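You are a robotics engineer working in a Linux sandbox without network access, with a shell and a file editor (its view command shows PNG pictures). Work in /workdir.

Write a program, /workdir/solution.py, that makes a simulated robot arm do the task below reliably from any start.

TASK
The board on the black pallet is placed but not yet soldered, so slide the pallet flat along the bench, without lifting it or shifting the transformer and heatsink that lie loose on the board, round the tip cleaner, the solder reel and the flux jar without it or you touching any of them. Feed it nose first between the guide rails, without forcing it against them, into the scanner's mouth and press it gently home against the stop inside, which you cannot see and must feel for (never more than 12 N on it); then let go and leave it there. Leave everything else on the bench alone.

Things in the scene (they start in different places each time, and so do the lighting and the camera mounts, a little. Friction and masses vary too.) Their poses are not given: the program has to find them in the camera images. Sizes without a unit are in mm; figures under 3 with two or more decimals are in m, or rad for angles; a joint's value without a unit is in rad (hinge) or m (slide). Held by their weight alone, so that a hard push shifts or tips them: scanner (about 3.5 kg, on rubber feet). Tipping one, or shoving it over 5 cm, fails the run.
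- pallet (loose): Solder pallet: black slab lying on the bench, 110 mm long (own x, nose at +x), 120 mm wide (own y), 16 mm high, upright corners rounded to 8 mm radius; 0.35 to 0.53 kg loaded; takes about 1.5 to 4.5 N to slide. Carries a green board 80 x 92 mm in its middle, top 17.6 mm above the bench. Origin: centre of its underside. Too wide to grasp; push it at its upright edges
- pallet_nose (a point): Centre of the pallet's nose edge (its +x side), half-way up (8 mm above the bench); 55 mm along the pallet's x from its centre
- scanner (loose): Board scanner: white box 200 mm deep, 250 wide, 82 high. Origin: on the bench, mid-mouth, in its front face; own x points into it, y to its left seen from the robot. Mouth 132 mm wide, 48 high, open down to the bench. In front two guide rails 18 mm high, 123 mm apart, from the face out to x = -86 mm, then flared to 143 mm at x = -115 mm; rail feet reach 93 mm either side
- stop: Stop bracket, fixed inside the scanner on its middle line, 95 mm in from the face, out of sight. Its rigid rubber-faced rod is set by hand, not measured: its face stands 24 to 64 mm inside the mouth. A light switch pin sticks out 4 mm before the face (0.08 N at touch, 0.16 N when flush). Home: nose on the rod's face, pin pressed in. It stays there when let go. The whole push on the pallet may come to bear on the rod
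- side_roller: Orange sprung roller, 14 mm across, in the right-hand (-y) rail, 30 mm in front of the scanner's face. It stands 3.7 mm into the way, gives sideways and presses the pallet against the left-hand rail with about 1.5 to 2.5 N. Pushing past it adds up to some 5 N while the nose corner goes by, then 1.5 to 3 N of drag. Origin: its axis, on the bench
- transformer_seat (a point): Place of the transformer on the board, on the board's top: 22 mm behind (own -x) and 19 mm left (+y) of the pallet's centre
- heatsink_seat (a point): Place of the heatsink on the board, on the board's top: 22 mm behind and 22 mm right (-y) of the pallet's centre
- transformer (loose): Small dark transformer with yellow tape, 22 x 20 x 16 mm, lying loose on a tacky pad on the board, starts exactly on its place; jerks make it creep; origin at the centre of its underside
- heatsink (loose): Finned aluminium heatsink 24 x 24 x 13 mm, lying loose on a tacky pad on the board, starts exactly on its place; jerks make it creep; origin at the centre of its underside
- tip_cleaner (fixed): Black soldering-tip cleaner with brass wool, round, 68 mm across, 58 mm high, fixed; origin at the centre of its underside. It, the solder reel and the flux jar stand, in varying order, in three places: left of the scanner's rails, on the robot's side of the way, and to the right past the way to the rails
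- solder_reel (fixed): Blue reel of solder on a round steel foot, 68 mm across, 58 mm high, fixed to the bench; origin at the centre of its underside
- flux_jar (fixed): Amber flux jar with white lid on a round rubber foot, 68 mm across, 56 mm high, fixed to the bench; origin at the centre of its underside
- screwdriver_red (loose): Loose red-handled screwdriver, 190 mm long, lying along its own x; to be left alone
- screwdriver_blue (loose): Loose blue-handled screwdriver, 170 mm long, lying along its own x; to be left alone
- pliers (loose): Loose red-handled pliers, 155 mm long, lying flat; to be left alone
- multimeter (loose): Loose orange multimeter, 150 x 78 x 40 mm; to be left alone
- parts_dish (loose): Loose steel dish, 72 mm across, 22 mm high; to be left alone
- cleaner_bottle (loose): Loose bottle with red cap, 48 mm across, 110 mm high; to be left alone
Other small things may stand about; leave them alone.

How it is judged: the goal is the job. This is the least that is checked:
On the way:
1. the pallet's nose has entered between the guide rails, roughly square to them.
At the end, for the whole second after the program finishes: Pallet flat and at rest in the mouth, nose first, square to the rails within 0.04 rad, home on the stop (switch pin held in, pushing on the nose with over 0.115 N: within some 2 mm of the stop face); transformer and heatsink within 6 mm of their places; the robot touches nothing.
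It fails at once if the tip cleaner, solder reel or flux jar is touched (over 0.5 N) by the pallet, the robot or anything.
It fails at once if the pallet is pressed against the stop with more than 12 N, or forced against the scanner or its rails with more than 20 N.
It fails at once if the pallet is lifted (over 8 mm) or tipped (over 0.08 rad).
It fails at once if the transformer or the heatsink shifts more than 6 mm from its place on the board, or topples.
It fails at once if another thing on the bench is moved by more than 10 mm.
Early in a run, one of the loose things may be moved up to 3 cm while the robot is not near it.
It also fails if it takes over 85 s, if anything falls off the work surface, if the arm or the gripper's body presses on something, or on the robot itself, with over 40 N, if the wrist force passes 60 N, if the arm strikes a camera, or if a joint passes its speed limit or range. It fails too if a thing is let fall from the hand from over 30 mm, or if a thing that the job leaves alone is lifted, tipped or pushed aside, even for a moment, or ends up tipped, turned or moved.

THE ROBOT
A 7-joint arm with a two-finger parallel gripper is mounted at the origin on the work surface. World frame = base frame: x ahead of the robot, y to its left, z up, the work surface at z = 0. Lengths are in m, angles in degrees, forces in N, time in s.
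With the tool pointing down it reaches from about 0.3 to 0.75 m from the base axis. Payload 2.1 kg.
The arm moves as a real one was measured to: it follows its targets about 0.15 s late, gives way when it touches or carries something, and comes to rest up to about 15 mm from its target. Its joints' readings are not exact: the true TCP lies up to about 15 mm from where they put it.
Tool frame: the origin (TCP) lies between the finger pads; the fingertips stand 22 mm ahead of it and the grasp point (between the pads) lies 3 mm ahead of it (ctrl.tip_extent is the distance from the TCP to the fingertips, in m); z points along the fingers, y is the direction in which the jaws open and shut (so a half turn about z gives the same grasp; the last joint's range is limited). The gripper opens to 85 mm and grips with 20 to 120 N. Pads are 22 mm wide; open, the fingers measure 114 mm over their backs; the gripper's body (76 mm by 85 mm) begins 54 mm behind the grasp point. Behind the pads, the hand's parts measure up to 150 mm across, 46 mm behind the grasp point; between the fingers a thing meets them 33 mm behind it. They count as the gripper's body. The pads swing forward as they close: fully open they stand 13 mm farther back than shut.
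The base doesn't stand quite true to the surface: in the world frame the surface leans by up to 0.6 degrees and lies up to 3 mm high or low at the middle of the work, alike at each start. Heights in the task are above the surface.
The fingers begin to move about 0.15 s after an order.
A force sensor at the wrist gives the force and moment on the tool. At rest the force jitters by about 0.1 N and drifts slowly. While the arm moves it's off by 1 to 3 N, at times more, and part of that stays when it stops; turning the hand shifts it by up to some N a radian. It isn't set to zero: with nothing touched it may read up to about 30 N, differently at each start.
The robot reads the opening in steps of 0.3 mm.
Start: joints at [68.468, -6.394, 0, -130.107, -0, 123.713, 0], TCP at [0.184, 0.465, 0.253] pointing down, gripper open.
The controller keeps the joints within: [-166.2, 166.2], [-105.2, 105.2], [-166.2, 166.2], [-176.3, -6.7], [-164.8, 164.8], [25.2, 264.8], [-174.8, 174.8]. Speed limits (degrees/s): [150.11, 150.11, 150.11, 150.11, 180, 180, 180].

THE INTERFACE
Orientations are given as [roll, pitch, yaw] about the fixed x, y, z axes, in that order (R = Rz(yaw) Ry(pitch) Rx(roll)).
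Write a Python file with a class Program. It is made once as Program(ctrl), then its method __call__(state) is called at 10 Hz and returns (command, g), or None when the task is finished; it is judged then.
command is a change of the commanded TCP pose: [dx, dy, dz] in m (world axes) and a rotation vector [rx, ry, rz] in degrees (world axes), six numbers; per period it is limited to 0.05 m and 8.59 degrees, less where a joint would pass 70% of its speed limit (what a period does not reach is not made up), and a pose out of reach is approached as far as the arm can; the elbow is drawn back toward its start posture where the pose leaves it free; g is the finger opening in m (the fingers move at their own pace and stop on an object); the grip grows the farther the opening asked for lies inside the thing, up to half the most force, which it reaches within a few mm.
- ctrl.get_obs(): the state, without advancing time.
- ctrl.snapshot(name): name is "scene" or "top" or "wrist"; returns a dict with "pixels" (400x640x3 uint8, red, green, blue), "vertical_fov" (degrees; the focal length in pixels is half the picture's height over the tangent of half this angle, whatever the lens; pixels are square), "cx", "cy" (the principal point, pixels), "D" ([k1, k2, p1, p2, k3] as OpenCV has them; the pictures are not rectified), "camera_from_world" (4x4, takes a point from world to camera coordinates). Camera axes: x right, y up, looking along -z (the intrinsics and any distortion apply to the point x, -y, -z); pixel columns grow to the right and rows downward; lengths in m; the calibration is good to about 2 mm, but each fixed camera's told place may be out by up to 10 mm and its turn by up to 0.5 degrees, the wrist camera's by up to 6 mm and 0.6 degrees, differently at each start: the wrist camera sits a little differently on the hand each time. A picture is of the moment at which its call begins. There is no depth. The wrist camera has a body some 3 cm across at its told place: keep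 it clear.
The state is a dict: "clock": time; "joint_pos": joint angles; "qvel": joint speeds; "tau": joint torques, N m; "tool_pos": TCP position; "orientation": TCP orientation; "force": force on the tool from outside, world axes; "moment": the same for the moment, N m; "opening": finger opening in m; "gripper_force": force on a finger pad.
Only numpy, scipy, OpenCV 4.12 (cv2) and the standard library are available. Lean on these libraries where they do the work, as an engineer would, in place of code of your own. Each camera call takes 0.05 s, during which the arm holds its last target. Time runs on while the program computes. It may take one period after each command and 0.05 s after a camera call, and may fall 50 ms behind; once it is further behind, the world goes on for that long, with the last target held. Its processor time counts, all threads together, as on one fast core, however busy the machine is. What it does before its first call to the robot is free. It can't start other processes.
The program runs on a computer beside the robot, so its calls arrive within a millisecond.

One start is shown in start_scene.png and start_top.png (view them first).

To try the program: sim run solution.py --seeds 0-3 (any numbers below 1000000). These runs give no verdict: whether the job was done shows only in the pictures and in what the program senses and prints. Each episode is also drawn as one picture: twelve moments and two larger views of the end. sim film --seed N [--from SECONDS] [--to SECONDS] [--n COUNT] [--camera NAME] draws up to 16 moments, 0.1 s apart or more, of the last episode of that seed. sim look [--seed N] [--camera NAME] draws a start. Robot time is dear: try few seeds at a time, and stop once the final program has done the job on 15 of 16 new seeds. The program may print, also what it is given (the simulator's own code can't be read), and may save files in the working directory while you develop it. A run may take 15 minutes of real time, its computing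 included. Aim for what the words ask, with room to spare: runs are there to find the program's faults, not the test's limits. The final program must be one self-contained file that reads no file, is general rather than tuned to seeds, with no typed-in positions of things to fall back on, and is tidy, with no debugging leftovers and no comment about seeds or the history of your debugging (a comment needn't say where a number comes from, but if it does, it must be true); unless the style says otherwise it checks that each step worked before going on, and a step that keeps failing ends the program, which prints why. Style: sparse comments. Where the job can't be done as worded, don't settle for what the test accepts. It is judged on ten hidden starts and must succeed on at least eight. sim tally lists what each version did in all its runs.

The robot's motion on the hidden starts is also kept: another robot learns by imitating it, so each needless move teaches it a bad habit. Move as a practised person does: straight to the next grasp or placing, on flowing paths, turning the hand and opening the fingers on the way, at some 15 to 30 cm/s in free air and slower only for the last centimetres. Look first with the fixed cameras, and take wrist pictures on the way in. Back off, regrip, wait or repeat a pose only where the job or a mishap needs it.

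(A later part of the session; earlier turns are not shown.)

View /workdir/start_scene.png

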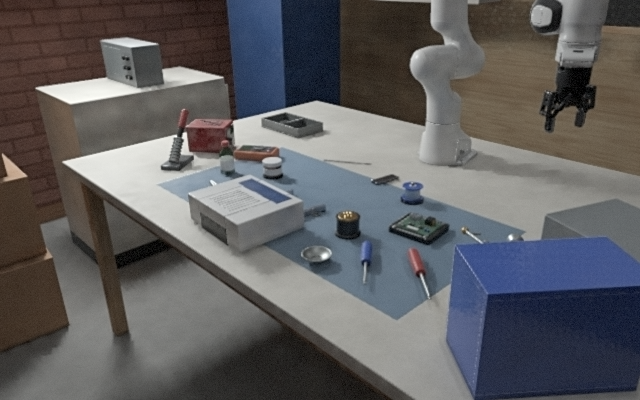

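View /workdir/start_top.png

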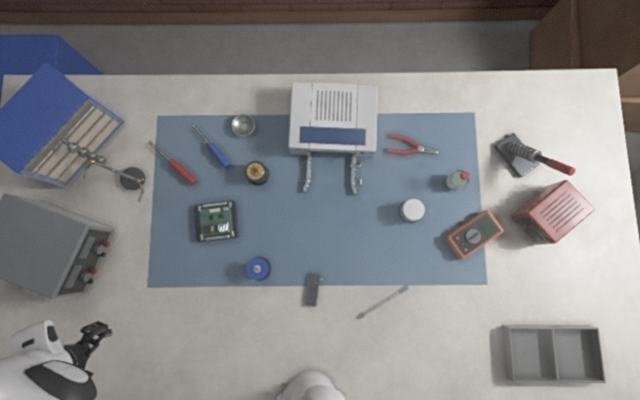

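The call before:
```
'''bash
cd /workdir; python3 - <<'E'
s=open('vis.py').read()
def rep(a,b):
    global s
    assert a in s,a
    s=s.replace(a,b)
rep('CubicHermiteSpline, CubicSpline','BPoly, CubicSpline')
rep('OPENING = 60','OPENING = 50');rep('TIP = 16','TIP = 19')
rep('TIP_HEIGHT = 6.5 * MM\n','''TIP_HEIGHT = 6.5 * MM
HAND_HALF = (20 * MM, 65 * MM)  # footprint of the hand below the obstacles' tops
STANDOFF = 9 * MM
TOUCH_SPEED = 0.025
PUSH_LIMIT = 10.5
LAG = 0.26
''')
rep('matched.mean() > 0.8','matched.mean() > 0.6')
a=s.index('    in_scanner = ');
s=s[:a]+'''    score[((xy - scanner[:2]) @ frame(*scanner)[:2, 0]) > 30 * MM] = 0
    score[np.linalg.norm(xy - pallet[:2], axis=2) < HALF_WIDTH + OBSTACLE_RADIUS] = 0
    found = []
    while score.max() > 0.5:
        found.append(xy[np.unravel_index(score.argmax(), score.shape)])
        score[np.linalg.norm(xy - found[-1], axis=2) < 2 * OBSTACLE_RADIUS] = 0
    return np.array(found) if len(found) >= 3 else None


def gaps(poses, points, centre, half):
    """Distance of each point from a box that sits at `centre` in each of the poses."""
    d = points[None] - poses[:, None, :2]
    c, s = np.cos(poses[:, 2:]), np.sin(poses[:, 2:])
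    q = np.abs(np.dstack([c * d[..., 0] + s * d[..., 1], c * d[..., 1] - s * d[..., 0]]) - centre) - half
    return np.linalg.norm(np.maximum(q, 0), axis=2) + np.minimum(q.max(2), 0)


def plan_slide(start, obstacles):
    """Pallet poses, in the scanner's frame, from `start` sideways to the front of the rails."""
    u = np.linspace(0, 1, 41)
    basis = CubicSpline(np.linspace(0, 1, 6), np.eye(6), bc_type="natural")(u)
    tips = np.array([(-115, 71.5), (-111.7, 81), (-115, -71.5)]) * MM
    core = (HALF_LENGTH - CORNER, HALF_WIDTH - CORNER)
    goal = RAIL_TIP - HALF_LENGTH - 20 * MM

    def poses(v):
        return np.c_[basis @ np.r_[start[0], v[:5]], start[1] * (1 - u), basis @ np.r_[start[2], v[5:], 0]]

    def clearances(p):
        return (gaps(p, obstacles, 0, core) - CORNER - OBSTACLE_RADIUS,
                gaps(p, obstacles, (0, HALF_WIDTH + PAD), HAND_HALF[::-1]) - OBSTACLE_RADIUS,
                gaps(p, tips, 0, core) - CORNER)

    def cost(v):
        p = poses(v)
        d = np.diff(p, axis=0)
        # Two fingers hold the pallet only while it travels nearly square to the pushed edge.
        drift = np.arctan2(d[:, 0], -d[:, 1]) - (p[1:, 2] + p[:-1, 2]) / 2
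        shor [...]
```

```text
seed 1: ran (21.1 s, 0.25 s of it while the program computed)
  peaks (forces smoothed over 0.04 s; joint_speed as a share of its limit): {'wrist_N': 6.83, 'joint_speed': 0.34}
  printed:
    Pallet is home on the stop.
    LOG d/r_3b168f9e
seed 1 drawn, picture: /workdir/pics/film_15_1.png
1 run
shift [[-5.565   2.8078 -0.5037]
 [-5.1425  2.8394 -1.3664]
 [-5.1517  2.8354 -1.3344]
 [-5.167   2.8357 -1.2738]]
 0.00 approa 469 h-430.7  557.5   62.3 z232.0 b  0.0 |p-154.5  361.9   -8.8|ih-302.8  151.3   71.1|e  12.3   -2.2   -5.0    0.1|F   0.0    0.0    0.0|S 671.2  -43.4    6.1 
 0.24 approa   0 h-430.7  557.5   62.3 z232.0 b  0.0 |p-154.5  361.9   -8.8|ih-302.8  151.3   71.1|e  12.3   -2.2   -5.0    0.1|F  -0.2    0.1    0.1|S 671.2  -43.4    6.1 
 0.34 approa   0 h-427.5  556.0   62.0 z230.7 b  0.0 |p-154.5  361.9   -8.8|ih-299.4  150.3   70.8|e  13.6   -1.9   -5.6    0.4|F  -1.9    0.5    1.0|S 671.2  -43.4    6.1 
 0.44 approa 140 h-415.5  551.8   61.7 z226.2 b  0.0 |p-154.5  361.9   -8.8|ih-286.9  148.0   70.5|e   6.9   -0.0   -3.4    0.8|F  -1.4    0.3    0.3|S 671.2  -43.4    6.1 
 0.59 approa 126 h-388.7  541.9   61.8 z214.4 b  0.0 |p-154.5  361.9   -8.8|ih-259.0  142.3   70.5|e  -0.1    3.2   -0.1    1.1|F   0.0    0.3   -0.1|S 671.2  -43.4    6.1 
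 0.74 approa  82 h-357.2  532.1   62.8 z195.3 b  5.6 |p-133.6  348.2   -8.8|ih-249.0  147.7   71.6|e  15.6    0.8   -7.5    2.0|F  -0.0    0.8   -1.3|S 671.2  -43.4    6.1 P
 0.89 approa 113 h-319.7  519.4   64.6 z177.1 b  7.4 |p-135.8  348.2   -8.5|ih-207.2  142.0   73.1|e  14.4    1.8   -7.2    2.3|F   0.1   -0.4   -0.1|S 671.2  -43.4    6.1 P
 1.04 approa 101 h-280.5  505.4   67.0 z159.7 b  8.9 |p-137.7  348.0   -8.0|ih-163.2  136.0   75.0|e  13.7    1.6   -6.7    2.4|F   0.0   -0.3    1.4|S 671.2  -43.4    6.1 P
 1.19 approa 103 h-243.8  491.8   69.8 z143.7 b  8.9 |p-138.0  346.8   -8.0|ih-125.0  128.8   77.8|e  11.5    2.0   -8.5    2.6|F   0.3   -0.2   -0.6|S 671.2  -43.4    6.1 P
 1.34 approa  66 h-212.3  480.3   73.1 z122.7 b 10.9 |p-140.0  346.0   -8.0|ih -90.2  122.9   81.1|e  11.5    1.0  -10.2    2.6|F   1.4    0.0    0.9|S 671.2  -43.4    6.1 P
 1.49 approa 118 h-196.8  484.7   76.0 z 99.9 b 10.9 |p-154.7  361.9   -8.5|ih -59.8  115.2   84.6|e  11.0   -0.0  -11.7    2.4|F   0.6    0.6    0.4|S 690.8  -55.8    6.7 
 1.64 approa  56 h-170.5  470.9   79.2 z 76.8 b  7.8 |p-153.7  360.4   -8.3|ih -32.5  107.0   87.5|e   6.9    0.9  -10.7    1.6|F   0.4    1.8   -0.8|S 690.8  -55.8    6.7 P
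 1.79 approa  66 h-152.6  461.0   81.1 z 52.6 b  5.6 |p-153.9  360.2   -8.4|ih -13.4   99.9   89.4|e   1.8    0.8   -7.0    0.4|F   0.2    1.0    0.0|S 690.8  -55.8    6.7 P
 1.94 approa  72 h-143.8  455.7   82.1 z 31.6 b  4.7 |p-154.3  360.3   -8.3|ih  -3.4   95.9   90.4|e  -0.6   -1.5   -3.4   -0.4|F   2.1    1.2   -0.9|S 690.8  -55.8    6.7 P
 2.09 approa  72 h-139.8  451.4   82.4 z 16.4 b  4.2 |p-154.6  360.5   -8.3|ih   1.5   92.1   90.7|e  -2.1   -3.2   -0.2   -0.8|F   1.0    0.5   -0.8|S 690.8  -55.8    6.7 P
 2.24 approa  57 h-138.2  447.6   82.5 z  7.9 b  3.8 |p-154.8  360.7   -8.2|ih   3.9   88.3   90.7|e  -3.5   -4.4    1.6   -0.8|F   1.3    0.7   -0.6|S 690.8  -55.8    6.7 P
 2.39 slide   89 h-137.5  444.0   82.4 z  5.4 b  3.6 |p-154.9  360.8   -8.3|ih   5.3   84.9   90.7|e  -4.9   -4.6    1.6   -0.7|F   0.8    0.6    0.1|S 690.8  -55.8    6.7 P
 2.54 slide   63 h-137.8  442.8   82.3 z  4.4 b  3.5 |p-155.0  360.7   -8.2|ih   5.3   83.7   90.5|e  -5.0   -4.6    2.3   -0.6|F   0.4    0.9    0.1|S 690.8  -55.8    6.7 P
 2.69 slide   68 h-139.8  440.0   82.2 z  3.4 b  3.5 |p-155.1  360.8   -8.2|ih   3.8   80.5   90.4|e  -3.3   -5.3    3.4   -0.5|F   0.5    0.5    0.0|S 690.8  -55.8    6.7 P
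 2.84 slide   89 h-142.4  434.8   81.9 z  4.7 b  3.4 |p-155.2  361.1   -8.2|ih   2.2   74.8   90.1|e  -1.5   -3.6    2.1   -0.2|F   0.6    0.4    0.0|S 690.8  -55.8    6.7 P
 2.99 slide   95 h-144.4  430.7   81.7 z  6.6 b  3.3 |p-156.1  358.7   -8.2|ih   1.3   72.9   89.9|e  -0.1   -3.1    0.1   -0.1|F   0.4    1.1   -0.7|S 690.8  -55.8    6.7 P
 3.14 slide   81 h-145.9  427.1   81.5 z  7.0 b  3.2 |p-157.6  355.1   -8.4|ih   1.2   73.0   89.9|e   0.9   -3.9   -0.3    0.0|F   0.7    1.7   -0.4|S 690.8  -55.8    6.7 P
 3.29 slide   69 h-146.8  421.2   81.5 z  7.0 b  3.1 |p-158.6  349.2   -8.4|ih   1.2   72.9   89.9|e   0.8   -6.0   -0.4    0.3|F   1.0    2.2   -0.7|S 690.8  -55.8    6.7 P
 3.44 slide   83 h-147.9  411.1   81.7 z  7.0 b  3.1 |p-159.5  339.1   -8.3|ih   1.1   73.0   90.0|e   0.2   -7.0   -0.3    0.5|F   0.8    1.4    0.7|S 690.8  -55.8    6.7 P
 3.59 slide  116 h-170.3  410.4   82.0 z  6.8 b  3.1 |p-180.6  351.7   -8.3|ih   1.7   59.6   90.3|e  -0.3   -7.4   -0.3    0.6|F   0.5    1.7   -1.0|S 713.2  -65.9    6.7 
 3.74 slide   60 h-172.0  394.6   82.4 z  6.8 b  2.9 |p-182.8  322.3   -7.5|ih   1.2   73.0   90.0|e   5.1  -10.3   -0.2    0.6|F  -0.3    2.0   -0.3|S 713.2  -65.9    6.7 P
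 3.89 slide   64 h-160.7  369.4   82.9 z  7.4 b  2.7 |p-175.8  295.7  -11.4|ih   0.2   75.2   94.3|e   7.1  -10.4   -0.5    0.5|F   0.5    1.2   -0.8|S 713.2  -65.9    6.7 P
 4.04 slide  116 h-152.8  343.1   82.7 z  6.7 b  2.7 |p-175.4  296.6  -11.9|ih  12.5   50.2   94.6|e  -3.2   -0.5   -0.0    0.6|F   1.3    0.4    0.4|S 715.3  -64.9    7.2 
 4.19 slide  145 h-156.0  331.2   83.2 z  6.4 b  2.7 |p-168.3  258.2   -8.8|ih   1.0   74.0   91.9|e  -1.7   -4.2    0.1    0.4|F   0.3    1.2   -0.3|S 715.3  -64.9    7.2 P
 4.34 slide   69 h-160.0  318.1   83.8 z  6.2 b  2.7 |p-169.4  245.5   -6.2|ih   1.5   73.1   90.0|e   0.7   -7.7    0.3    0.1|F   0.3    1.7    0.5|S 715.3  -64.9    7.2 P
 4.49 slide   97 h-161.1  300.3   84.1 z  6.1 b  2.7 |p-168.2  246.3   -6.1|ih   1.3   54.5   90.2|e   1.4   -5.5    0.4   -0.2|F   0.6    1.7   -0.1|S 713.9  -66.1    7.1 
 4.64 slide  130 h-162.5  282.6   83.9 z  6.1 b  2.6 |p-171.7  210.1   -6.1|ih   1.5   73.1   90.0|e   1.4   -4.6    0.5   -0.4|F   1.5    0.7   -0.6|S 713.9  -66.1    7.1 P
 4.79 slide   92 h-164.3  266.3   83.5 z  6.2 b  2.5 |p-174.1  193.8   -6.5|ih   1.5   73.1   89.9|e   1.4   -5.3    0.6   -0.6|F   0.3    1.0   -0.5|S 713.9  -66.1    7.1 P
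 4.94 slide  139 h-164.5  250.5   82.7 z  6.1 b  2.5 |p-172.6  194.4   -6.6|ih   1.6   56.6   89.4|e   2.0   -5.4    0.4   -0.6|F   0.6    0.9   -0.5|S 713.0  -66.4    7.3 
 5.09 slide  104 h-165.9  234.1   82.2 z  6.3 b  2.3 |p-177.3  161.9   -7.8|ih   1.5   73.1   89.9|e   1.5   -5.6    0.4   -0.4|F   0.4    1.4   -0.4|S 713.0  -66.4    7.3 P
 5.24 slide  118 h-168.3  217.2   81.8 z  6.4 b  2.1 |p-180.1  145.1   -8.1|ih   1.5   73.1   89.9|e   0.7   -5.7    0.4   -0.2|F   1.0    1.8   -1.5|S 713.0  -66.4    7.3 P
 5.39 slide  119 h-170.2  200.7   81.8 z  6.4 b  2.1 |p-178.9  145.4   -8.0|ih   1.0   55.9   89.8|e   1.0   -5.1    0.2    0.0|F  -0.1    0.9   -1.5|S 711.6  -67.4    7.1 
 5.54 slide  108 h-172.9  184.3   81.9 z  6.5 b  2.0 |p-184.6  112.1   -8.0|ih   1.5   73.1   89.9|e   0.6   -5.1    0.1    0.2|F   1.4    0.9   -0.2|S 711.6  -67.4    7.1 P
 5.69 slide  112 h-176.4  167.8   82.3 z  6.6 b  1.9 |p-187.7   95.6   -7.7|ih   1.5   73.1   90.0|e   0.3   -5.1    0.1    0.4|F   0.4    0.9   -1.3|S 711.6  -67.4    7.1 P
 5.84 slide  101 h-178.9  151.6   83.1 z  6.6 b  1.9 |p-186.3   95.9   -7.5|ih   0.1   56.2   90.6|e   1.0   -4.7   -0.0    0.6|F   0.7    1.0   -0.6|S 710.1  -68.3    7.0 
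 5.99 slide  104 h-181.9  135.3   84.1 z  6.8 b  1.7 |p-190.9   62.8   -5.9|ih   1.5   73.1   90.0|e   1.0   -4.6   -0.1    0.8|F  -0.4    0.6   -0.7|S 710.1  -68.3    7.0 P
 6.14 slide  100 h-185.3  118.9   85.2 z  6.9 b  1.6 |p-192.9   46.2   -4.7|ih   1.5   73.1   90.0|e   0.8   -4.0   -0.2    0.8|F   0.9    1.5   -0.5|S 710.1  -68.3    7.0 P
 6.29 slide   77 h-187.6  104.2   86.6 z  6.9 b  1.6 |p-192.0   46.7   -4.6|ih  -0.2   57.7   91.2|e   1.6   -1.8   -0.3    0.8|F   0.8    0.7   -0.8|S 709.3  -69.3    6.9 
 6.44 slide   47 h-189.3   92.8   87.7 z  7.1 b  1.5 |p-193.7   19.8   -2.2|ih   1.6   73.1   90.0|e   1.6   -0.1   -0.5    0.5|F   0.9    1.2   -0.7|S 709.3  -69.3    6.9 P
 6.59 slide   53 h-190.6   85.1   88.6 z  7.1 b  1.5 |p-193.9   12.0   -1.4|ih   1.6   73.1   90.0|e   1.3    0.3   -0.5    0.2|F   0.4    1.1   -0.8|S 709.3  -69.3    6.9 P
 6.74 slide   73 h-191.3   80.0   89.2 z  7.0 b  1.5 |p-193.9   12.1   -1.4|ih   1.0   67.9   90.6|e   1.3    0.5   -0.5    0.1|F   0.5    0.9    0.3|S 709.3  -69.3    6.9 
 6.89 slide  120 h-191.7   76.6   89.7 z  7.1 b  1.5 |p-193.6    3.5   -0.2|ih   1.6   73.1   90.0|e   1.2    0.1   -0.5   -0.1|F   0.5    1.3   -0.1|S 709.3  -69.3    6.9 P
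 7.04 go_beh  41 h-192.0   74.1   90.1 z  7.1 b  1.5 |p-193.5    0.9    0.1|ih   1.6   73.2   90.0|e   1.2    0.1   -0.6   -0.2|F   0.8    1.6    0.1|S 709.3  -69.3    6.9 P
 7.19 go_beh  74 h-192.1   72.8   90.3 z  7.1 b  1.5 |p-193.3   -0.4    0.3|ih   1.6   73.2   90.0|e   0.4    2.7    1.8   -0.3|F  -0.1    0.9   -0.1|S 709.3  -69.3    6.9 P
 7.34 go_beh  43 h-191.7   80.4   91.2 z 11.0 b  1.7 |p-193.0   -0.7    0.3|ih   1.7   81.1   90.9|e  -2.4    1.2   10.1   -1.5|F  -0.1    0.9   -0.9|S 709.3  -69.3    6.9 P
 7.49 go_beh  60 h-188.1   83.7   91.1 z 27.5 b  1.9 |p-191.3   -1.4    0.3|ih   3.6   85.0   90.9|e  -9.0   -5.0   13.0   -4.2|F   1.1    0.7    0.6|S 707.5  -69.1    6.9 PR
 7.64 go_beh  64 h-192.3   77.9   86.6 z 49.0 b  2.0 |p-190.6   -1.6    0.2|ih  -1.4   79.5   86.4|e -10.2   -5.4    5.5   -6.8|F  -0.3    0.6    0.9|S 706.3  -69.2    6.9 PR
 7.79 go_beh   1 h-202.0   69.2   79.2 z 63.7 b  2.0 |p-190.6   -1.6    0.2|ih -11.2   70.8   79.0|e  -7.4   -3.5    0.1   -8.0|F  -0.6   -0.5    1.7|S 706.3  -69.2    6.9 
 7.89 go_beh   0 h-208.5   64.4   73.3 z 68.9 b  2.0 |p-190.6   -1.6    0.2|ih -17.6   66.1   73.2|e  -5.6   -3.6   -0.5   -8.1|F   0.3    0.9   -0.2|S 706.3  -69.2    6.9 
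 7.99 go_beh   1 h-215.0   58.7   66.6 z 72.2 b  2.0 |p-190.6   -1.6    0.2|ih -24.2   60.4   66.4|e  -2.6   -1.0   -1.5   -5.7|F  -0.4    0.6    1.3|S 706.3  -69.2    6.9 
 8.09 go_beh   0 h-220.8   53.5   60.1 z 74.5 b  2.0 |p-190.6   -1.6    0.2|ih -30.0   55.2   59.9|e  -0.7    0.2   -1.8   -4.1|F  -0.2    0.4    0.1|S 706.3  -69.2    6.9 
 8.19 go_beh   0 h-226.3   49.0   53.7 z 75.7 b  2.0 |p-190.6   -1.6    0.2|ih -35.5   50.8   53.6|e   0.0   -0.5   -1.5   -4.0|F  -0.0    1.2   -0.7|S 706.3  -69.2    6.9 
 8.29 go_beh   0 h-231.8   44.5   47.4 z 75.9 b  2.0 |p-190.6   -1.6    0.2|ih -41.1   46.3   47.2|e   0.9   -1.1   -1.3   -4.0|F  -1.1    0.8    1.1|S 706.3  -69.2    6.9 
 8.39 go_beh   0 h-237.7   39.4   41.1 z 75.2 b  2.0 |p-190.6   -1.6    0.2|ih -47.0   41.2   40.9|e   2.0   -1.2   -1.1   -4.0|F  -0.3   -0.2    0.6|S 706.3  -69.2    6.9 
 8.49 go_beh   0 h-244.0   34.1   34.9 z 73.7 b  2.0 |p-190.6   -1.6    0.2|ih -53.2   36.0   34.7|e   3.3   -1.1   -1.2   -3.9|F   0.1    0.3   -0.7|S 706.3  -69.2    6.9 
 8.59 go_beh   0 h-250.5   29.1   28.7 z 71.2 b  2.0 |p-190.6   -1.6    0.2|ih -59.8   30.9   28.5|e   4.9   -1.0   -1.4   -3.9|F  -0.9    0.8   -0.3|S 706.3  -69.2    6.9 
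 8.69 go_beh   0 h-257.1   24.2   22.7 z 68.0 b  2.0 |p-190.6   -1.6    0.2|ih -66.4   26.1   22.5|e   6.7   -1.2   -2.1   -3.9|F  -1.0   -0.1   -0.8|S 706.3  -69.2    6.9 
 8.79 go_beh   0 h-262.1   19.0   17.0 z 64.6 b  2.0 |p-190.6   -1.6    0.2|ih -71.4   20.9   16.8|e   6.9   -1.1   -4.1   -4.0|F  -0.6   -0.2    0.1|S 706.3  -69.2    6.9 
 8.89 go_beh   0 h-265.3   13.0   11.8 z 58.7 b  2.0 |p-190.6   -1.6    0.2|ih -74.7   14.9   11.6|e   5.3   -0.3   -5.3   -4.1|F  -1.9   -0.6   -0.0|S 706.3  -69.2    6.9 
 8.99 go_beh   1 h-267.6    6.8    7.4 z 48.6 b  2.0 |p-190.6   -1.6    0.2|ih -77.0    8.7    7.2|e   3.0    0.7   -4.5   -4.2|F  -1.5   -0.5    0.4|S 706.3  -69.2    6.9 
 9.09 go_beh   1 h-270.0    1.7    4.6 z 35.6 b  2.0 |p-190.6   -1.6    0.2|ih -79.4    3.6    4.4|e   1.9    1.6   -2.0   -3.9|F  -1.7   -0.3   -0.5|S 706.3  -69.2    6.9 
 9.19 go_beh   0 h-272.3   -1.8    3.1 z 23.3 b  2.0 |p-190.6   -1.6    0.2|ih -81.7    0.1    2.9|e   2.3    2.6    1.0   -2.9|F  -1.1   -0.4    0.3|S 706.3  -69.2    6.9 
 9.29 go_beh   0 h-273.0   -2.9    2.3 z 14.4 b  2.0 |p-190.6   -1.6    0.2|ih -82.4   -1.0    2.1|e   2.6    2.4    2.6   -2.1|F  -1.3    0.6   -0.4|S 706.3  -69.2    6.9 
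 9.39 go_beh   1 h-271.2   -2.8    1.7 z  9.3 b  2.0 |p-190.6   -1.6    0.2|ih -80.6   -0.9    1.5|e   1.7    1.5    2.2   -1.5|F  -2.0    0.0   -0.7|S 706.3  -69.2    6.9 
 9.49 feed     1 h-267.9   -2.1    1.4 z  7.0 b  2.0 |p-190.6   -1.6    0.2|ih -77.3   -0.2    1.2|e   0.3    0.3    1.0   -1.2|F  -1.5    0.4   -0.6|S 706.3  -69.2    6.9 
 9.59 feed     0 h-264.7   -1.4    1.1 z  6.4 b  2.0 |p-190.6   -1.6    0.2|ih -74.1    0.5    0.9|e  -1.1   -0.7    0.2   -0.9|F  -1.4    0.5    0.3|S 706.3  -69.2    6.9 
 9.69 feed     0 h-262.2   -0.9    0.8 z  6.7 b  2.0 |p-190.6   -1.6    0.2|ih -71.6    1.0    0.6|e  -2.3   -1.2   -0.2   -0.6|F  -1.0    0.2    0.2|S 706.3  -69.2    6.9 
 9.84 feed     0 h-258.4   -0.4    0.5 z  7.5 b  2.0 |p-190.6   -1.6    0.2|ih -67.8    1.5    0.3|e  -2.2   -1.7   -1.0   -0.3|F  -2.1   -0.3    0.5|S 706.3  -69.2    6.9 
 9.94 feed     0 h-257.3   -0.4    0.4 z  7.4 b  2.0 |p-190.6   -1.6    0.2|ih -66.7    1.4    0.2|e  -0.8   -1.6   -0.9   -0.2|F  -3.1    0.1    0.5|S 706.3  -69.2    6.9 
10.04 feed     0 h-255.4   -0.2    0.3 z  7.5 b  2.0 |p-190.6   -1.6    0.2|ih -64.8    1.6    0.1|e  -1.0   -1.7   -1.0   -0.1|F  -2.4   -0.2    0.9|S 706.3  -69.2    6.9 
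10.14 feed     0 h-252.4   -0.1    0.2 z  7.5 b  2.0 |p-190.6   -1.6    0.2|ih -61.8    1.7   -0.0|e  -1.9   -2.0   -1.0    0.0|F  -2.4   -0.3    1.3|S 706.3  -69.2    6.9 
10.24 feed     1 h-248.9   -0.0    0.1 z  7.5 b  2.0 |p-190.6   -1.6    0.2|ih -58.3    1.8   -0.1|e  -2.6   -2.1   -1.0    0.1|F  -2.8    0.0    1.4|S 706.3  -69.2    6.9 
10.34 feed     0 h-244.8    0.0    0.0 z  7.5 b  2.0 |p-190.6   -1.6    0.2|ih -54.2    1.8   -0.2|e  -3.2   -2.0   -1.0    0.1|F  -2.4   -0.4    1.3|S 706.3  -69.2    6.9 
10.44 feed     1 h-240.6    0.1   -0.0 z  7.5 b  2.0 |p-190.6   -1.6    0.2|ih -49.9    1.9   -0.2|e  -4.0   -1.9   -1.0    0.2|F  -2.8    0.1    2.0|S 706.3  -69.2    6.9 
10.54 feed     0 h-236.5    0.1   -0.1 z  7.4 b  2.0 |p-190.6   -1.6    0.2|ih -45.8    1.9   -0.3|e  -4.6   -1.7   -0.9    0.2|F  -3.0   -0.1    0.7|S 706.3  -69.2    6.9 
10.69 feed     0 h-230.9    0.2   -0.2 z  6.9 b  2.0 |p-190.6   -1.6    0.2|ih -40.3    1.9   -0.4|e  -4.9   -1.5   -0.4    0.3|F  -2.8   -0.2    1.2|S 706.3  -69.2    6.9 
10.79 feed     0 h-228.2    0.2   -0.2 z  6.4 b  2.0 |p-190.6   -1.6    0.2|ih -37.6    1.9   -0.4|e  -4.2   -1.1    0.1    0.3|F  -3.1    0.6    1.4|S 706.3  -69.2    6.9 
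10.89 feed     0 h-224.7    0.2   -0.3 z  6.4 b  2.0 |p-190.6   -1.6    0.2|ih -34.1    2.0   -0.5|e  -5.2   -1.2    0.1    0.3|F  -2.8    0.2    0.7|S 706.3  -69.2    6.9 
10.99 feed     0 h-221.0    0.4   -0.3 z  6.4 b  2.0 |p-190.6   -1.6    0.2|ih -30.3    2.1   -0.5|e  -6.1   -1.3    0.1    0.3|F  -2.6   -0.2    1.2|S 706.3  -69.2    6.9 
11.09 feed     0 h-217.3    0.5   -0.3 z  6.5 b  2.0 |p-190.6   -1.6    0.2|ih -26.7    2.2   -0.5|e  -6.3   -1.3    0.0    0.3|F  -3.3   -0.2    1.2|S 706.3  -69.2    6.9 
11.19 feed     0 h-213.7    0.6   -0.3 z  6.5 b  2.0 |p-190.6   -1.6    0.2|ih -23.1    2.3   -0.5|e  -6.4   -1.3   -0.0    0.3|F  -3.0    0.3    1.6|S 706.3  -69.2    6.9 
11.29 feed     1 h-210.2    0.6   -0.3 z  6.6 b  2.0 |p-190.6   -1.6    0.2|ih -19.6    2.3   -0.5|e  -6.4   -1.3   -0.1    0.3|F  -2.9    0.2    1.2|S 706.3  -69.2    6.9 
11.39 feed     0 h-206.7    0.6   -0.3 z  6.6 b  2.0 |p-190.6   -1.6    0.2|ih -16.1    2.3   -0.5|e  -6.4   -1.3   -0.1    0.3|F  -2.6   -0.1    0.9|S 706.3  -69.2    6.9 
11.54 feed     0 h-201.8    0.6   -0.3 z  6.6 b  2.0 |p-190.6   -1.6    0.2|ih -11.2    2.3   -0.5|e  -6.0   -1.3   -0.1    0.3|F  -3.1   -0.0    1.3|S 706.3  -69.2    6.9 
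11.64 feed     0 h-199.2    0.6   -0.3 z  6.4 b  2.0 |p-190.6   -1.6    0.2|ih  -8.6    2.2   -0.5|e  -4.6   -1.1    0.1    0.3|F  -3.2   -0.3    1.2|S 706.3  -69.2    6.9 
11.74 feed     0 h-195.6    0.7   -0.3 z  6.4 b  2.0 |p-190.6   -1.6    0.2|ih  -5.0    2.3   -0.5|e  -5.0   -1.3    0.1    0.3|F  -2.8   -0.3    0.8|S 706.3  -69.2    6.9 
11.84 feed     0 h-190.6    0.9   -0.3 z  6.5 b  2.0 |p-190.6   -1.6    0.2|ih  -0.0    2.5   -0.5|e  -5.8   -1.6   -0.0    0.3|F  -3.2   -0.5    1.4|S 706.3  -69.2    6.9 
11.94 feed     0 h-184.8    0.7   -0.3 z  6.6 b  2.0 |p-190.6   -1.6    0.2|ih   5.8    2.3   -0.5|e  -5.9   -1.4   -0.1    0.3|F  -2.7   -0.7    1.0|S 706.3  -69.2    6.9 
12.04 feed     0 h-178.7    0.5   -0.3 z  6.7 b  2.0 |p-190.6   -1.6    0.2|ih  11.9    2.1   -0.5|e  -6.1   -1.2   -0.2    0.3|F  -2.4   -0.5    0.8|S 706.3  -69.2    6.9 
12.14 feed     0 h-172.6    0.3   -0.4 z  6.8 b  2.0 |p-190.6   -1.6    0.2|ih  18.0    1.8   -0.5|e  -6.2   -1.0   -0.3    0.4|F  -2.7   -0.1    0.7|S 706.3  -69.2    6.9 
12.24 feed     0 h-166.6    0.1   -0.4 z  6.9 b  2.0 |p-190.6   -1.6    0.2|ih  24.0    1.6   -0.6|e  -6.2   -0.8   -0.4    0.4|F  -3.1   -0.4    1.6|S 706.3  -69.2    6.9 
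12.39 feed     0 h-158.6   -0.2   -0.4 z  6.8 b  2.0 |p-190.6   -1.6    0.2|ih  32.0    1.3   -0.6|e  -5.7   -0.5   -0.3    0.4|F  -2.2   -0.8    1.1|S 706.3  -69.2    6.9 
12.49 feed     0 h-155.2    0.0   -0.3 z  6.2 b  2.0 |p-190.6   -1.6    0.2|ih  35.4    1.6   -0.5|e  -4.7   -0.6    0.3    0.3|F  -3.3   -0.3    1.6|S 706.3  -69.2    6.9 
12.59 feed     0 h-152.0    0.1   -0.3 z  5.9 b  2.0 |p-190.6   -1.6    0.2|ih  38.6    1.6   -0.5|e  -5.4   -0.8    0.6    0.3|F  -2.7    0.0    1.2|S 706.3  -69.2    6.9 
12.69 feed     0 h-149.7   -0.1   -0.3 z  6.0 b  2.0 |p-190.6   -1.6    0.2|ih  40.9    1.4   -0.5|e  -4.9   -0.5    0.5    0.3|F  -4.6   -0.5    1.6|S 706.3  -69.2    6.9 
12.79 feed     0 h-147.5   -0.2   -0.3 z  6.1 b  2.0 |p-190.6   -1.6    0.2|ih  43.1    1.3   -0.4|e  -3.7   -0.2    0.4    0.3|F  -4.7   -1.0    1.2|S 706.3  -69.2    6.9 
12.89 feed     1 h-144.1   -0.4   -0.2 z  6.1 b  2.0 |p-190.6   -1.6    0.2|ih  46.5    1.1   -0.4|e  -3.6   -0.0    0.4    0.2|F  -3.6   -1.1    0.9|S 706.3  -69.2    6.9 
12.99 feed     0 h-140.2   -0.6   -0.2 z  6.1 b  2.0 |p-190.6   -1.6    0.2|ih  50.4    0.9   -0.4|e  -4.0    0.1    0.4    0.2|F  -3.6   -1.7    1.3|S 706.3  -69.2    6.9 
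13.09 feed     0 h-136.5   -0.7   -0.2 z  6.2 b  2.0 |p-190.6   -1.6    0.2|ih  54.1    0.7   -0.4|e  -4.2    0.2    0.3    0.2|F  -3.9   -0.5    1.1|S 706.3  -69.2    6.9 
13.24 feed     1 h-131.6   -0.9   -0.2 z  6.2 b  2.0 |p-190.6   -1.6    0.2|ih  59.0    0.5   -0.4|e  -3.9    0.5    0.3    0.2|F  -3.6   -1.0    2.0|S 706.3  -69.2    6.9 
13.34 feed     1 h-129.1   -1.0   -0.1 z  6.3 b  2.0 |p-190.6   -1.6    0.2|ih  61.5    0.4   -0.3|e  -2.9    0.7    0.2    0.1|F  -3.8   -1.4    1.3|S 706.3  -69.2    6.9 
13.44 feed     0 h-126.3   -1.1   -0.1 z  6.4 b  2.0 |p-190.6   -1.6    0.2|ih  64.3    0.3   -0.3|e  -3.3    0.7    0.1    0.1|F  -4.7   -1.7    1.1|S 706.3  -69.2    6.9 
13.54 feed     0 h-122.9   -1.3   -0.1 z  6.4 b  2.0 |p-190.6   -1.6    0.2|ih  67.7    0.2   -0.3|e  -3.8    0.8    0.1    0.1|F  -4.3   -1.5    1.3|S 706.3  -69.2    6.9 
13.64 feed     0 h-119.4   -1.4   -0.1 z  6.5 b  2.0 |p-190.6   -1.6    0.2|ih  71.2   -0.0   -0.3|e  -4.0    0.9    0.0    0.1|F  -3.9   -1.7    1.0|S 706.3  -69.2    6.9 
13.74 feed     0 h-116.0   -1.6   -0.1 z  6.5 b  2.0 |p-190.6   -1.6    0.2|ih  74.6   -0.2   -0.3|e  -4.2    1.1   -0.0    0.1|F  -3.7   -1.9    1.8|S 706.3  -69.2    6.9 
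13.84 feed     0 h-113.1   -1.7   -0.1 z  6.6 b  2.0 |p-190.6   -1.6    0.2|ih  77.5   -0.3   -0.3|e  -4.3    1.2   -0.1    0.1|F  -3.9   -1.7    1.2|S 706.3  -69.2    6.9 
13.94 feed     1 h-110.7   -1.8   -0.1 z  6.6 b  2.0 |p-190.6   -1.6    0.2|ih  79.9   -0.4   -0.3|e  -4.3    1.2   -0.1    0.1|F  -4.2   -1.6    1.6|S 706.3  -69.2    6.9 
14.09 feed     0 h-107.7   -1.8   -0.1 z  6.6 b  2.0 |p-190.6   -1.6    0.2|ih  82.9   -0.5   -0.3|e  -4.1    1.4   -0.1    0.1|F  -4.0   -1.4    2.2|S 706.3  -69.2    6.9 
14.19 feed     0 h-106.4   -1.7   -0.1 z  6.5 b  2.0 |p-190.6   -1.6    0.2|ih  84.2   -0.4   -0.3|e  -3.6    1.3   -0.0    0.1|F  -3.8   -1.8    2.4|S 706.3  -69.2    6.9 
14.29 feed     0 h-105.1   -1.8   -0.1 z  6.6 b  2.0 |p-190.6   -1.6    0.2|ih  85.5   -0.4   -0.3|e  -3.9    1.3   -0.1    0.1|F  -4.3   -1.4    2.1|S 706.3  -69.2    6.9 
14.39 feed     1 h-103.6   -1.8   -0.1 z  6.6 b  2.0 |p-190.6   -1.6    0.2|ih  87.0   -0.5   -0.3|e  -4.1    1.3   -0.1    0.1|F  -4.3   -1.8    2.0|S 706.3  -69.2    6.9 
14.49 feed     0 h-102.3   -1.8   -0.1 z  6.6 b  2.0 |p-190.6   -1.6    0.2|ih  88.3   -0.5   -0.3|e  -4.2    1.4   -0.1    0.1|F  -4.3   -1.5    1.9|S 706.3  -69.2    6.9 
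14.59 feed     0 h-101.1   -1.9   -0.1 z  6.6 b  2.0 |p-190.6   -1.6    0.2|ih  89.5   -0.5   -0.3|e  -4.2    1.4   -0.1    0.1|F  -4.2   -1.5    1.9|S 706.3  -69.2    6.9 
14.69 feed     0 h-100.0   -1.9   -0.1 z  6.6 b  2.0 |p-190.6   -1.6    0.2|ih  90.6   -0.6   -0.3|e  -4.2    1.4   -0.1    0.1|F  -4.2   -1.8    2.1|S 706.3  -69.2    6.9 
14.79 feed     0 h -99.0   -1.9   -0.1 z  6.6 b  2.0 |p-190.6   -1.6    0.2|ih  91.6   -0.6   -0.3|e  -4.2    1.4   -0.1    0.1|F  -4.1   -2.0    2.2|S 706.3  -69.2    6.9 
14.94 feed     0 h -97.5   -1.9   -0.1 z  6.6 b  2.0 |p-190.6   -1.6    0.2|ih  93.1   -0.6   -0.3|e  -4.0    1.4   -0.1    0.1|F  -4.4   -1.6    1.9|S 706.3  -69.2    6.9 
15.04 feed     0 h -96.7   -1.7   -0.1 z  6.4 b  2.0 |p-190.6   -1.6    0.2|ih  93.9   -0.3   -0.3|e  -3.7    1.2    0.1    0.1|F  -4.2   -1.7    2.0|S 706.3  -69.2    6.9 
15.14 feed     0 h -95.7   -1.6   -0.1 z  6.3 b  2.0 |p-190.6   -1.6    0.2|ih  94.9   -0.3   -0.3|e  -3.9    1.1    0.2    0.1|F  -4.3   -1.9    2.2|S 706.3  -69.2    6.9 
15.24 feed     0 h -94.6   -1.6   -0.1 z  6.4 b  2.0 |p-190.6   -1.6    0.2|ih  96.0   -0.3   -0.3|e  -4.1    1.1    0.1    0.1|F  -4.1   -1.6    1.7|S 706.3  -69.2    6.9 
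15.34 feed     1 h -93.5   -1.6   -0.1 z  6.4 b  2.0 |p-190.6   -1.6    0.2|ih  97.1   -0.3   -0.3|e  -4.1    1.1    0.1    0.1|F  -4.2   -1.8    1.5|S 706.3  -69.2    6.9 
15.44 feed     0 h -92.4   -1.6   -0.1 z  6.4 b  2.0 |p-190.6   -1.6    0.2|ih  98.2   -0.3   -0.3|e  -4.1    1.2    0.1    0.1|F  -4.1   -1.8    2.3|S 706.3  -69.2    6.9 
15.54 feed     1 h -91.3   -1.7   -0.1 z  6.4 b  2.0 |p-190.6   -1.6    0.2|ih  99.3   -0.4   -0.3|e  -4.1    1.2    0.1    0.1|F  -4.3   -1.7    1.8|S 706.3  -69.2    6.9 
15.64 feed     0 h -90.2   -1.7   -0.1 z  6.4 b  2.0 |p-190.6   -1.6    0.2|ih 100.4   -0.4   -0.3|e  -4.1    1.2    0.1    0.1|F  -4.6   -1.8    1.7|S 706.3  -69.2    6.9 
15.79 feed     0 h -88.7   -1.7   -0.1 z  6.4 b  2.0 |p-190.6   -1.6    0.2|ih 101.9   -0.4   -0.3|e  -4.0    1.3    0.1    0.1|F  -4.2   -1.5    1.9|S 706.3  -69.2    6.9 
15.89 feed     0 h -87.9   -1.8   -0.1 z  6.5 b  2.0 |p-190.6   -1.6    0.2|ih 102.7   -0.5   -0.3|e  -3.7    1.3    0.0    0.1|F  -4.5   -1.6    1.6|S 706.3  -69.2    6.9 
15.99 feed     0 h -87.0   -1.8   -0.1 z  6.5 b  2.0 |p-190.6   -1.6    0.2|ih 103.6   -0.5   -0.3|e  -3.9    1.3    0.0    0.1|F  -4.4   -1.9    1.9|S 706.3  -69.2    6.9 
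16.09 feed     0 h -85.9   -1.8   -0.1 z  6.5 b  2.0 |p-190.6   -1.6    0.2|ih 104.7   -0.5   -0.3|e  -4.0    1.3   -0.0    0.1|F  -4.7   -2.0    1.8|S 706.3  -69.2    6.9 
16.19 feed     0 h -84.8   -1.8   -0.2 z  6.5 b  2.0 |p-190.6   -1.6    0.2|ih 105.8   -0.5   -0.3|e  -4.0    1.3    0.0    0.2|F  -4.4   -1.8    1.9|S 706.3  -69.2    6.9 
16.29 feed     2 h -83.7   -1.8   -0.2 z  6.5 b  2.0 |p-190.6   -1.6    0.2|ih 106.9   -0.5   -0.3|e  -4.1    1.3    0.0    0.2|F  -4.2   -1.5    2.0|S 706.3  -69.2    6.9 
16.39 feed     0 h -82.6   -1.8   -0.2 z  6.4 b  2.0 |p-190.6   -1.6    0.2|ih 108.0   -0.5   -0.4|e  -4.1    1.3    0.1    0.2|F  -4.3   -1.7    2.0|S 706.3  -69.2    6.9 
16.49 feed     0 h -81.5   -1.8   -0.2 z  6.5 b  2.0 |p-190.6   -1.6    0.2|ih 109.1   -0.5   -0.4|e  -4.1    1.3    0.0    0.2|F  -4.4   -1.7    1.9|S 706.3  -69.2    6.9 
16.64 feed     1 h -79.9   -1.8   -0.2 z  6.5 b  2.0 |p-190.6   -1.6    0.2|ih 110.7   -0.6   -0.4|e  -4.0    1.3    0.0    0.2|F  -4.0   -1.6    2.3|S 706.3  -69.2    6.9 
16.74 feed     0 h -79.1   -1.8   -0.2 z  6.5 b  2.0 |p-190.6   -1.6    0.2|ih 111.5   -0.6   -0.4|e  -3.7    1.4    0.0    0.2|F  -4.3   -1.4    2.2|S 706.3  -69.2    6.9 
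16.84 feed     1 h -78.2   -1.9   -0.2 z  6.5 b  2.0 |p-190.6   -1.6    0.2|ih 112.4   -0.6   -0.4|e  -3.8    1.4   -0.0    0.2|F  -4.2   -1.7    1.8|S 706.3  -69.2    6.9 
16.94 feed     2 h -77.1   -1.9   -0.2 z  6.5 b  2.0 |p-190.6   -1.6    0.2|ih 113.5   -0.6   -0.4|e  -4.0    1.4   -0.0    0.2|F  -4.2   -1.7    2.3|S 706.3  -69.2    6.9 
17.04 feed     0 h -76.0   -1.9   -0.2 z  6.5 b  2.0 |p-190.6   -1.6    0.2|ih 114.6   -0.7   -0.4|e  -4.0    1.4   -0.0    0.2|F  -4.4   -1.9    2.0|S 706.3  -69.2    6.9 
17.14 feed     0 h -74.9   -1.9   -0.2 z  6.6 b  2.0 |p-190.6   -1.6    0.2|ih 115.7   -0.7   -0.4|e  -4.0    1.5   -0.1    0.2|F  -4.4   -1.6    1.9|S 706.3  -69.2    6.9 
17.24 feed     0 h -73.8   -2.0   -0.2 z  6.6 b  2.0 |p-190.6   -1.6    0.2|ih 116.8   -0.7   -0.4|e  -4.0    1.5   -0.1    0.2|F  -4.1   -1.7    1.5|S 706.3  -69.2    6.9 
17.34 feed     0 h -72.7   -1.8   -0.2 z  6.4 b  2.0 |p-190.6   -1.6    0.2|ih 117.9   -0.6   -0.4|e  -4.0    1.4    0.1    0.2|F  -4.3   -1.9    1.1|S 706.3  -69.2    6.9 
17.49 feed     0 h -71.1   -1.6   -0.2 z  6.3 b  2.0 |p-190.6   -1.6    0.2|ih 119.5   -0.4   -0.4|e  -4.0    1.2    0.2    0.2|F  -3.9   -1.6    1.8|S 706.3  -69.2    6.9 
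17.59 feed     0 h -70.3   -1.6   -0.2 z  6.2 b  2.0 |p-190.6   -1.6    0.2|ih 120.3   -0.4   -0.4|e  -3.7    1.2    0.3    0.2|F  -4.1   -1.3    1.5|S 706.3  -69.2    6.9 
17.69 feed     0 h -69.4   -1.6   -0.2 z  6.3 b  2.0 |p-190.6   -1.6    0.2|ih 121.2   -0.4   -0.4|e  -3.8    1.2    0.2    0.2|F  -4.2   -1.2    1.6|S 706.3  -69.2    6.9 
17.79 feed     0 h -68.5   -1.7   -0.2 z  6.3 b  2.0 |p-190.6   -1.6    0.2|ih 122.1   -0.4   -0.4|e  -3.9    1.2    0.2    0.2|F  -4.2   -1.4    1.6|S 706.3  -69.2    6.9 
17.89 feed     0 h -67.4   -1.7   -0.2 z  6.3 b  2.0 |p-190.6   -1.6    0.2|ih 123.2   -0.5   -0.4|e  -3.8    1.2    0.2    0.2|F  -4.1   -1.3    2.0|S 706.3  -69.2    6.9 
17.99 feed     0 h -66.3   -1.7   -0.2 z  6.3 b  2.0 |p-190.6   -1.6    0.2|ih 124.3   -0.5   -0.4|e  -3.8    1.3    0.2    0.2|F  -4.4   -1.5    1.6|S 706.3  -69.2    6.9 
18.09 feed     2 h -66.0   -1.7   -0.2 z  6.3 b  2.0 |p-190.6   -1.6    0.2|ih 124.6   -0.5   -0.4|e  -3.0    1.4    0.2    0.2|F  -5.2   -1.7    2.0|S 706.3  -69.2    6.9 
18.19 feed     0 h -66.0   -1.8   -0.2 z  6.4 b  2.0 |p-190.6   -1.6    0.2|ih 124.6   -0.6   -0.4|e  -1.9    1.6    0.1    0.2|F  -6.0   -1.6    2.8|S 706.3  -69.2    6.9 
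18.34 feed     0 h -66.0   -1.8   -0.2 z  6.4 b  2.0 |p-190.6   -1.6    0.2|ih 124.6   -0.6   -0.4|e  -0.3    1.8    0.1    0.2|F  -6.5   -1.5    2.8|S 706.3  -69.2    6.9 
18.44 withdr   0 h -66.0   -1.8   -0.2 z  6.5 b  2.0 |p-190.6   -1.6    0.2|ih 124.6   -0.6   -0.4|e   0.8    1.9    0.0    0.2|F  -7.3   -1.5    3.1|S 706.3  -69.2    6.9 
18.54 withdr   0 h -66.0   -1.9   -0.2 z  6.5 b  2.0 |p-190.6   -1.6    0.2|ih 124.6   -0.7   -0.4|e   1.6    2.1    0.0    0.2|F  -6.5   -1.6    2.3|S 706.3  -69.2    6.9 
18.64 withdr   0 h -66.4   -2.2   -0.3 z  6.4 b  2.0 |p-190.6   -1.6    0.2|ih 124.2   -0.9   -0.4|e  -0.0    1.4    0.5    0.2|F  -1.4    0.3    0.0|S 706.3  -69.2    6.9 
18.74 withdr   1 h -68.3   -3.1   -0.4 z  7.1 b  2.0 |p-190.6   -1.6    0.2|ih 122.3   -1.8   -0.6|e  -4.6    0.7    1.7    0.2|F  -1.2   -0.1   -0.2|S 706.3  -69.2    6.9 
18.84 withdr   0 h -73.6   -4.3   -0.6 z 10.7 b  2.0 |p-190.6   -1.6    0.2|ih 117.0   -3.0   -0.8|e  -7.2    1.6    3.5    0.4|F  -1.2    0.5   -0.7|S 706.3  -69.2    6.9 
18.94 withdr   0 h -80.0   -5.2   -0.9 z 19.8 b  2.0 |p-190.6   -1.6    0.2|ih 110.6   -3.9   -1.0|e  -9.6    2.3    4.2    0.6|F  -1.3   -0.3   -1.0|S 706.3  -69.2    6.9 
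19.04 withdr   0 h -85.8   -5.5   -1.0 z 33.9 b  2.0 |p-190.6   -1.6    0.2|ih 104.8   -4.2   -1.2|e -11.7    2.4    2.8    0.8|F  -2.0   -0.3   -0.4|S 706.3  -69.2    6.9 
19.14 withdr   0 h -92.3   -4.7   -1.1 z 49.8 b  2.0 |p-190.6   -1.6    0.2|ih  98.3   -3.4   -1.3|e -11.5    1.6    0.5    0.9|F  -1.7   -1.0   -0.5|S 706.3  -69.2    6.9 
19.24 withdr   0 h -99.2   -3.2   -1.2 z 63.7 b  2.0 |p-190.6   -1.6    0.2|ih  91.4   -1.9   -1.4|e  -9.1    0.5   -1.7    1.0|F  -0.7   -0.1    0.9|S 706.3  -69.2    6.9 
19.34 withdr   1 h-105.2   -1.8   -1.2 z 71.9 b  2.0 |p-190.6   -1.6    0.2|ih  85.4   -0.5   -1.4|e  -5.2   -0.5   -3.7    1.0|F  -1.8    0.2    0.6|S 706.3  -69.2    6.9 
19.44 withdr   0 h-109.7   -0.5   -1.2 z 73.4 b  2.0 |p-190.6   -1.6    0.2|ih  80.9    0.8   -1.4|e  -1.2   -1.3   -3.4    1.0|F  -1.5   -0.1    0.6|S 706.3  -69.2    6.9 
19.54 end      0 h-112.7    0.3   -1.2 z 71.3 b  2.0 |p-190.6   -1.6    0.2|ih  77.9    1.7   -1.4|e   1.9   -1.7   -1.3    1.0|F  -1.8   -0.4   -0.3|S 706.3  -69.2    6.9
```

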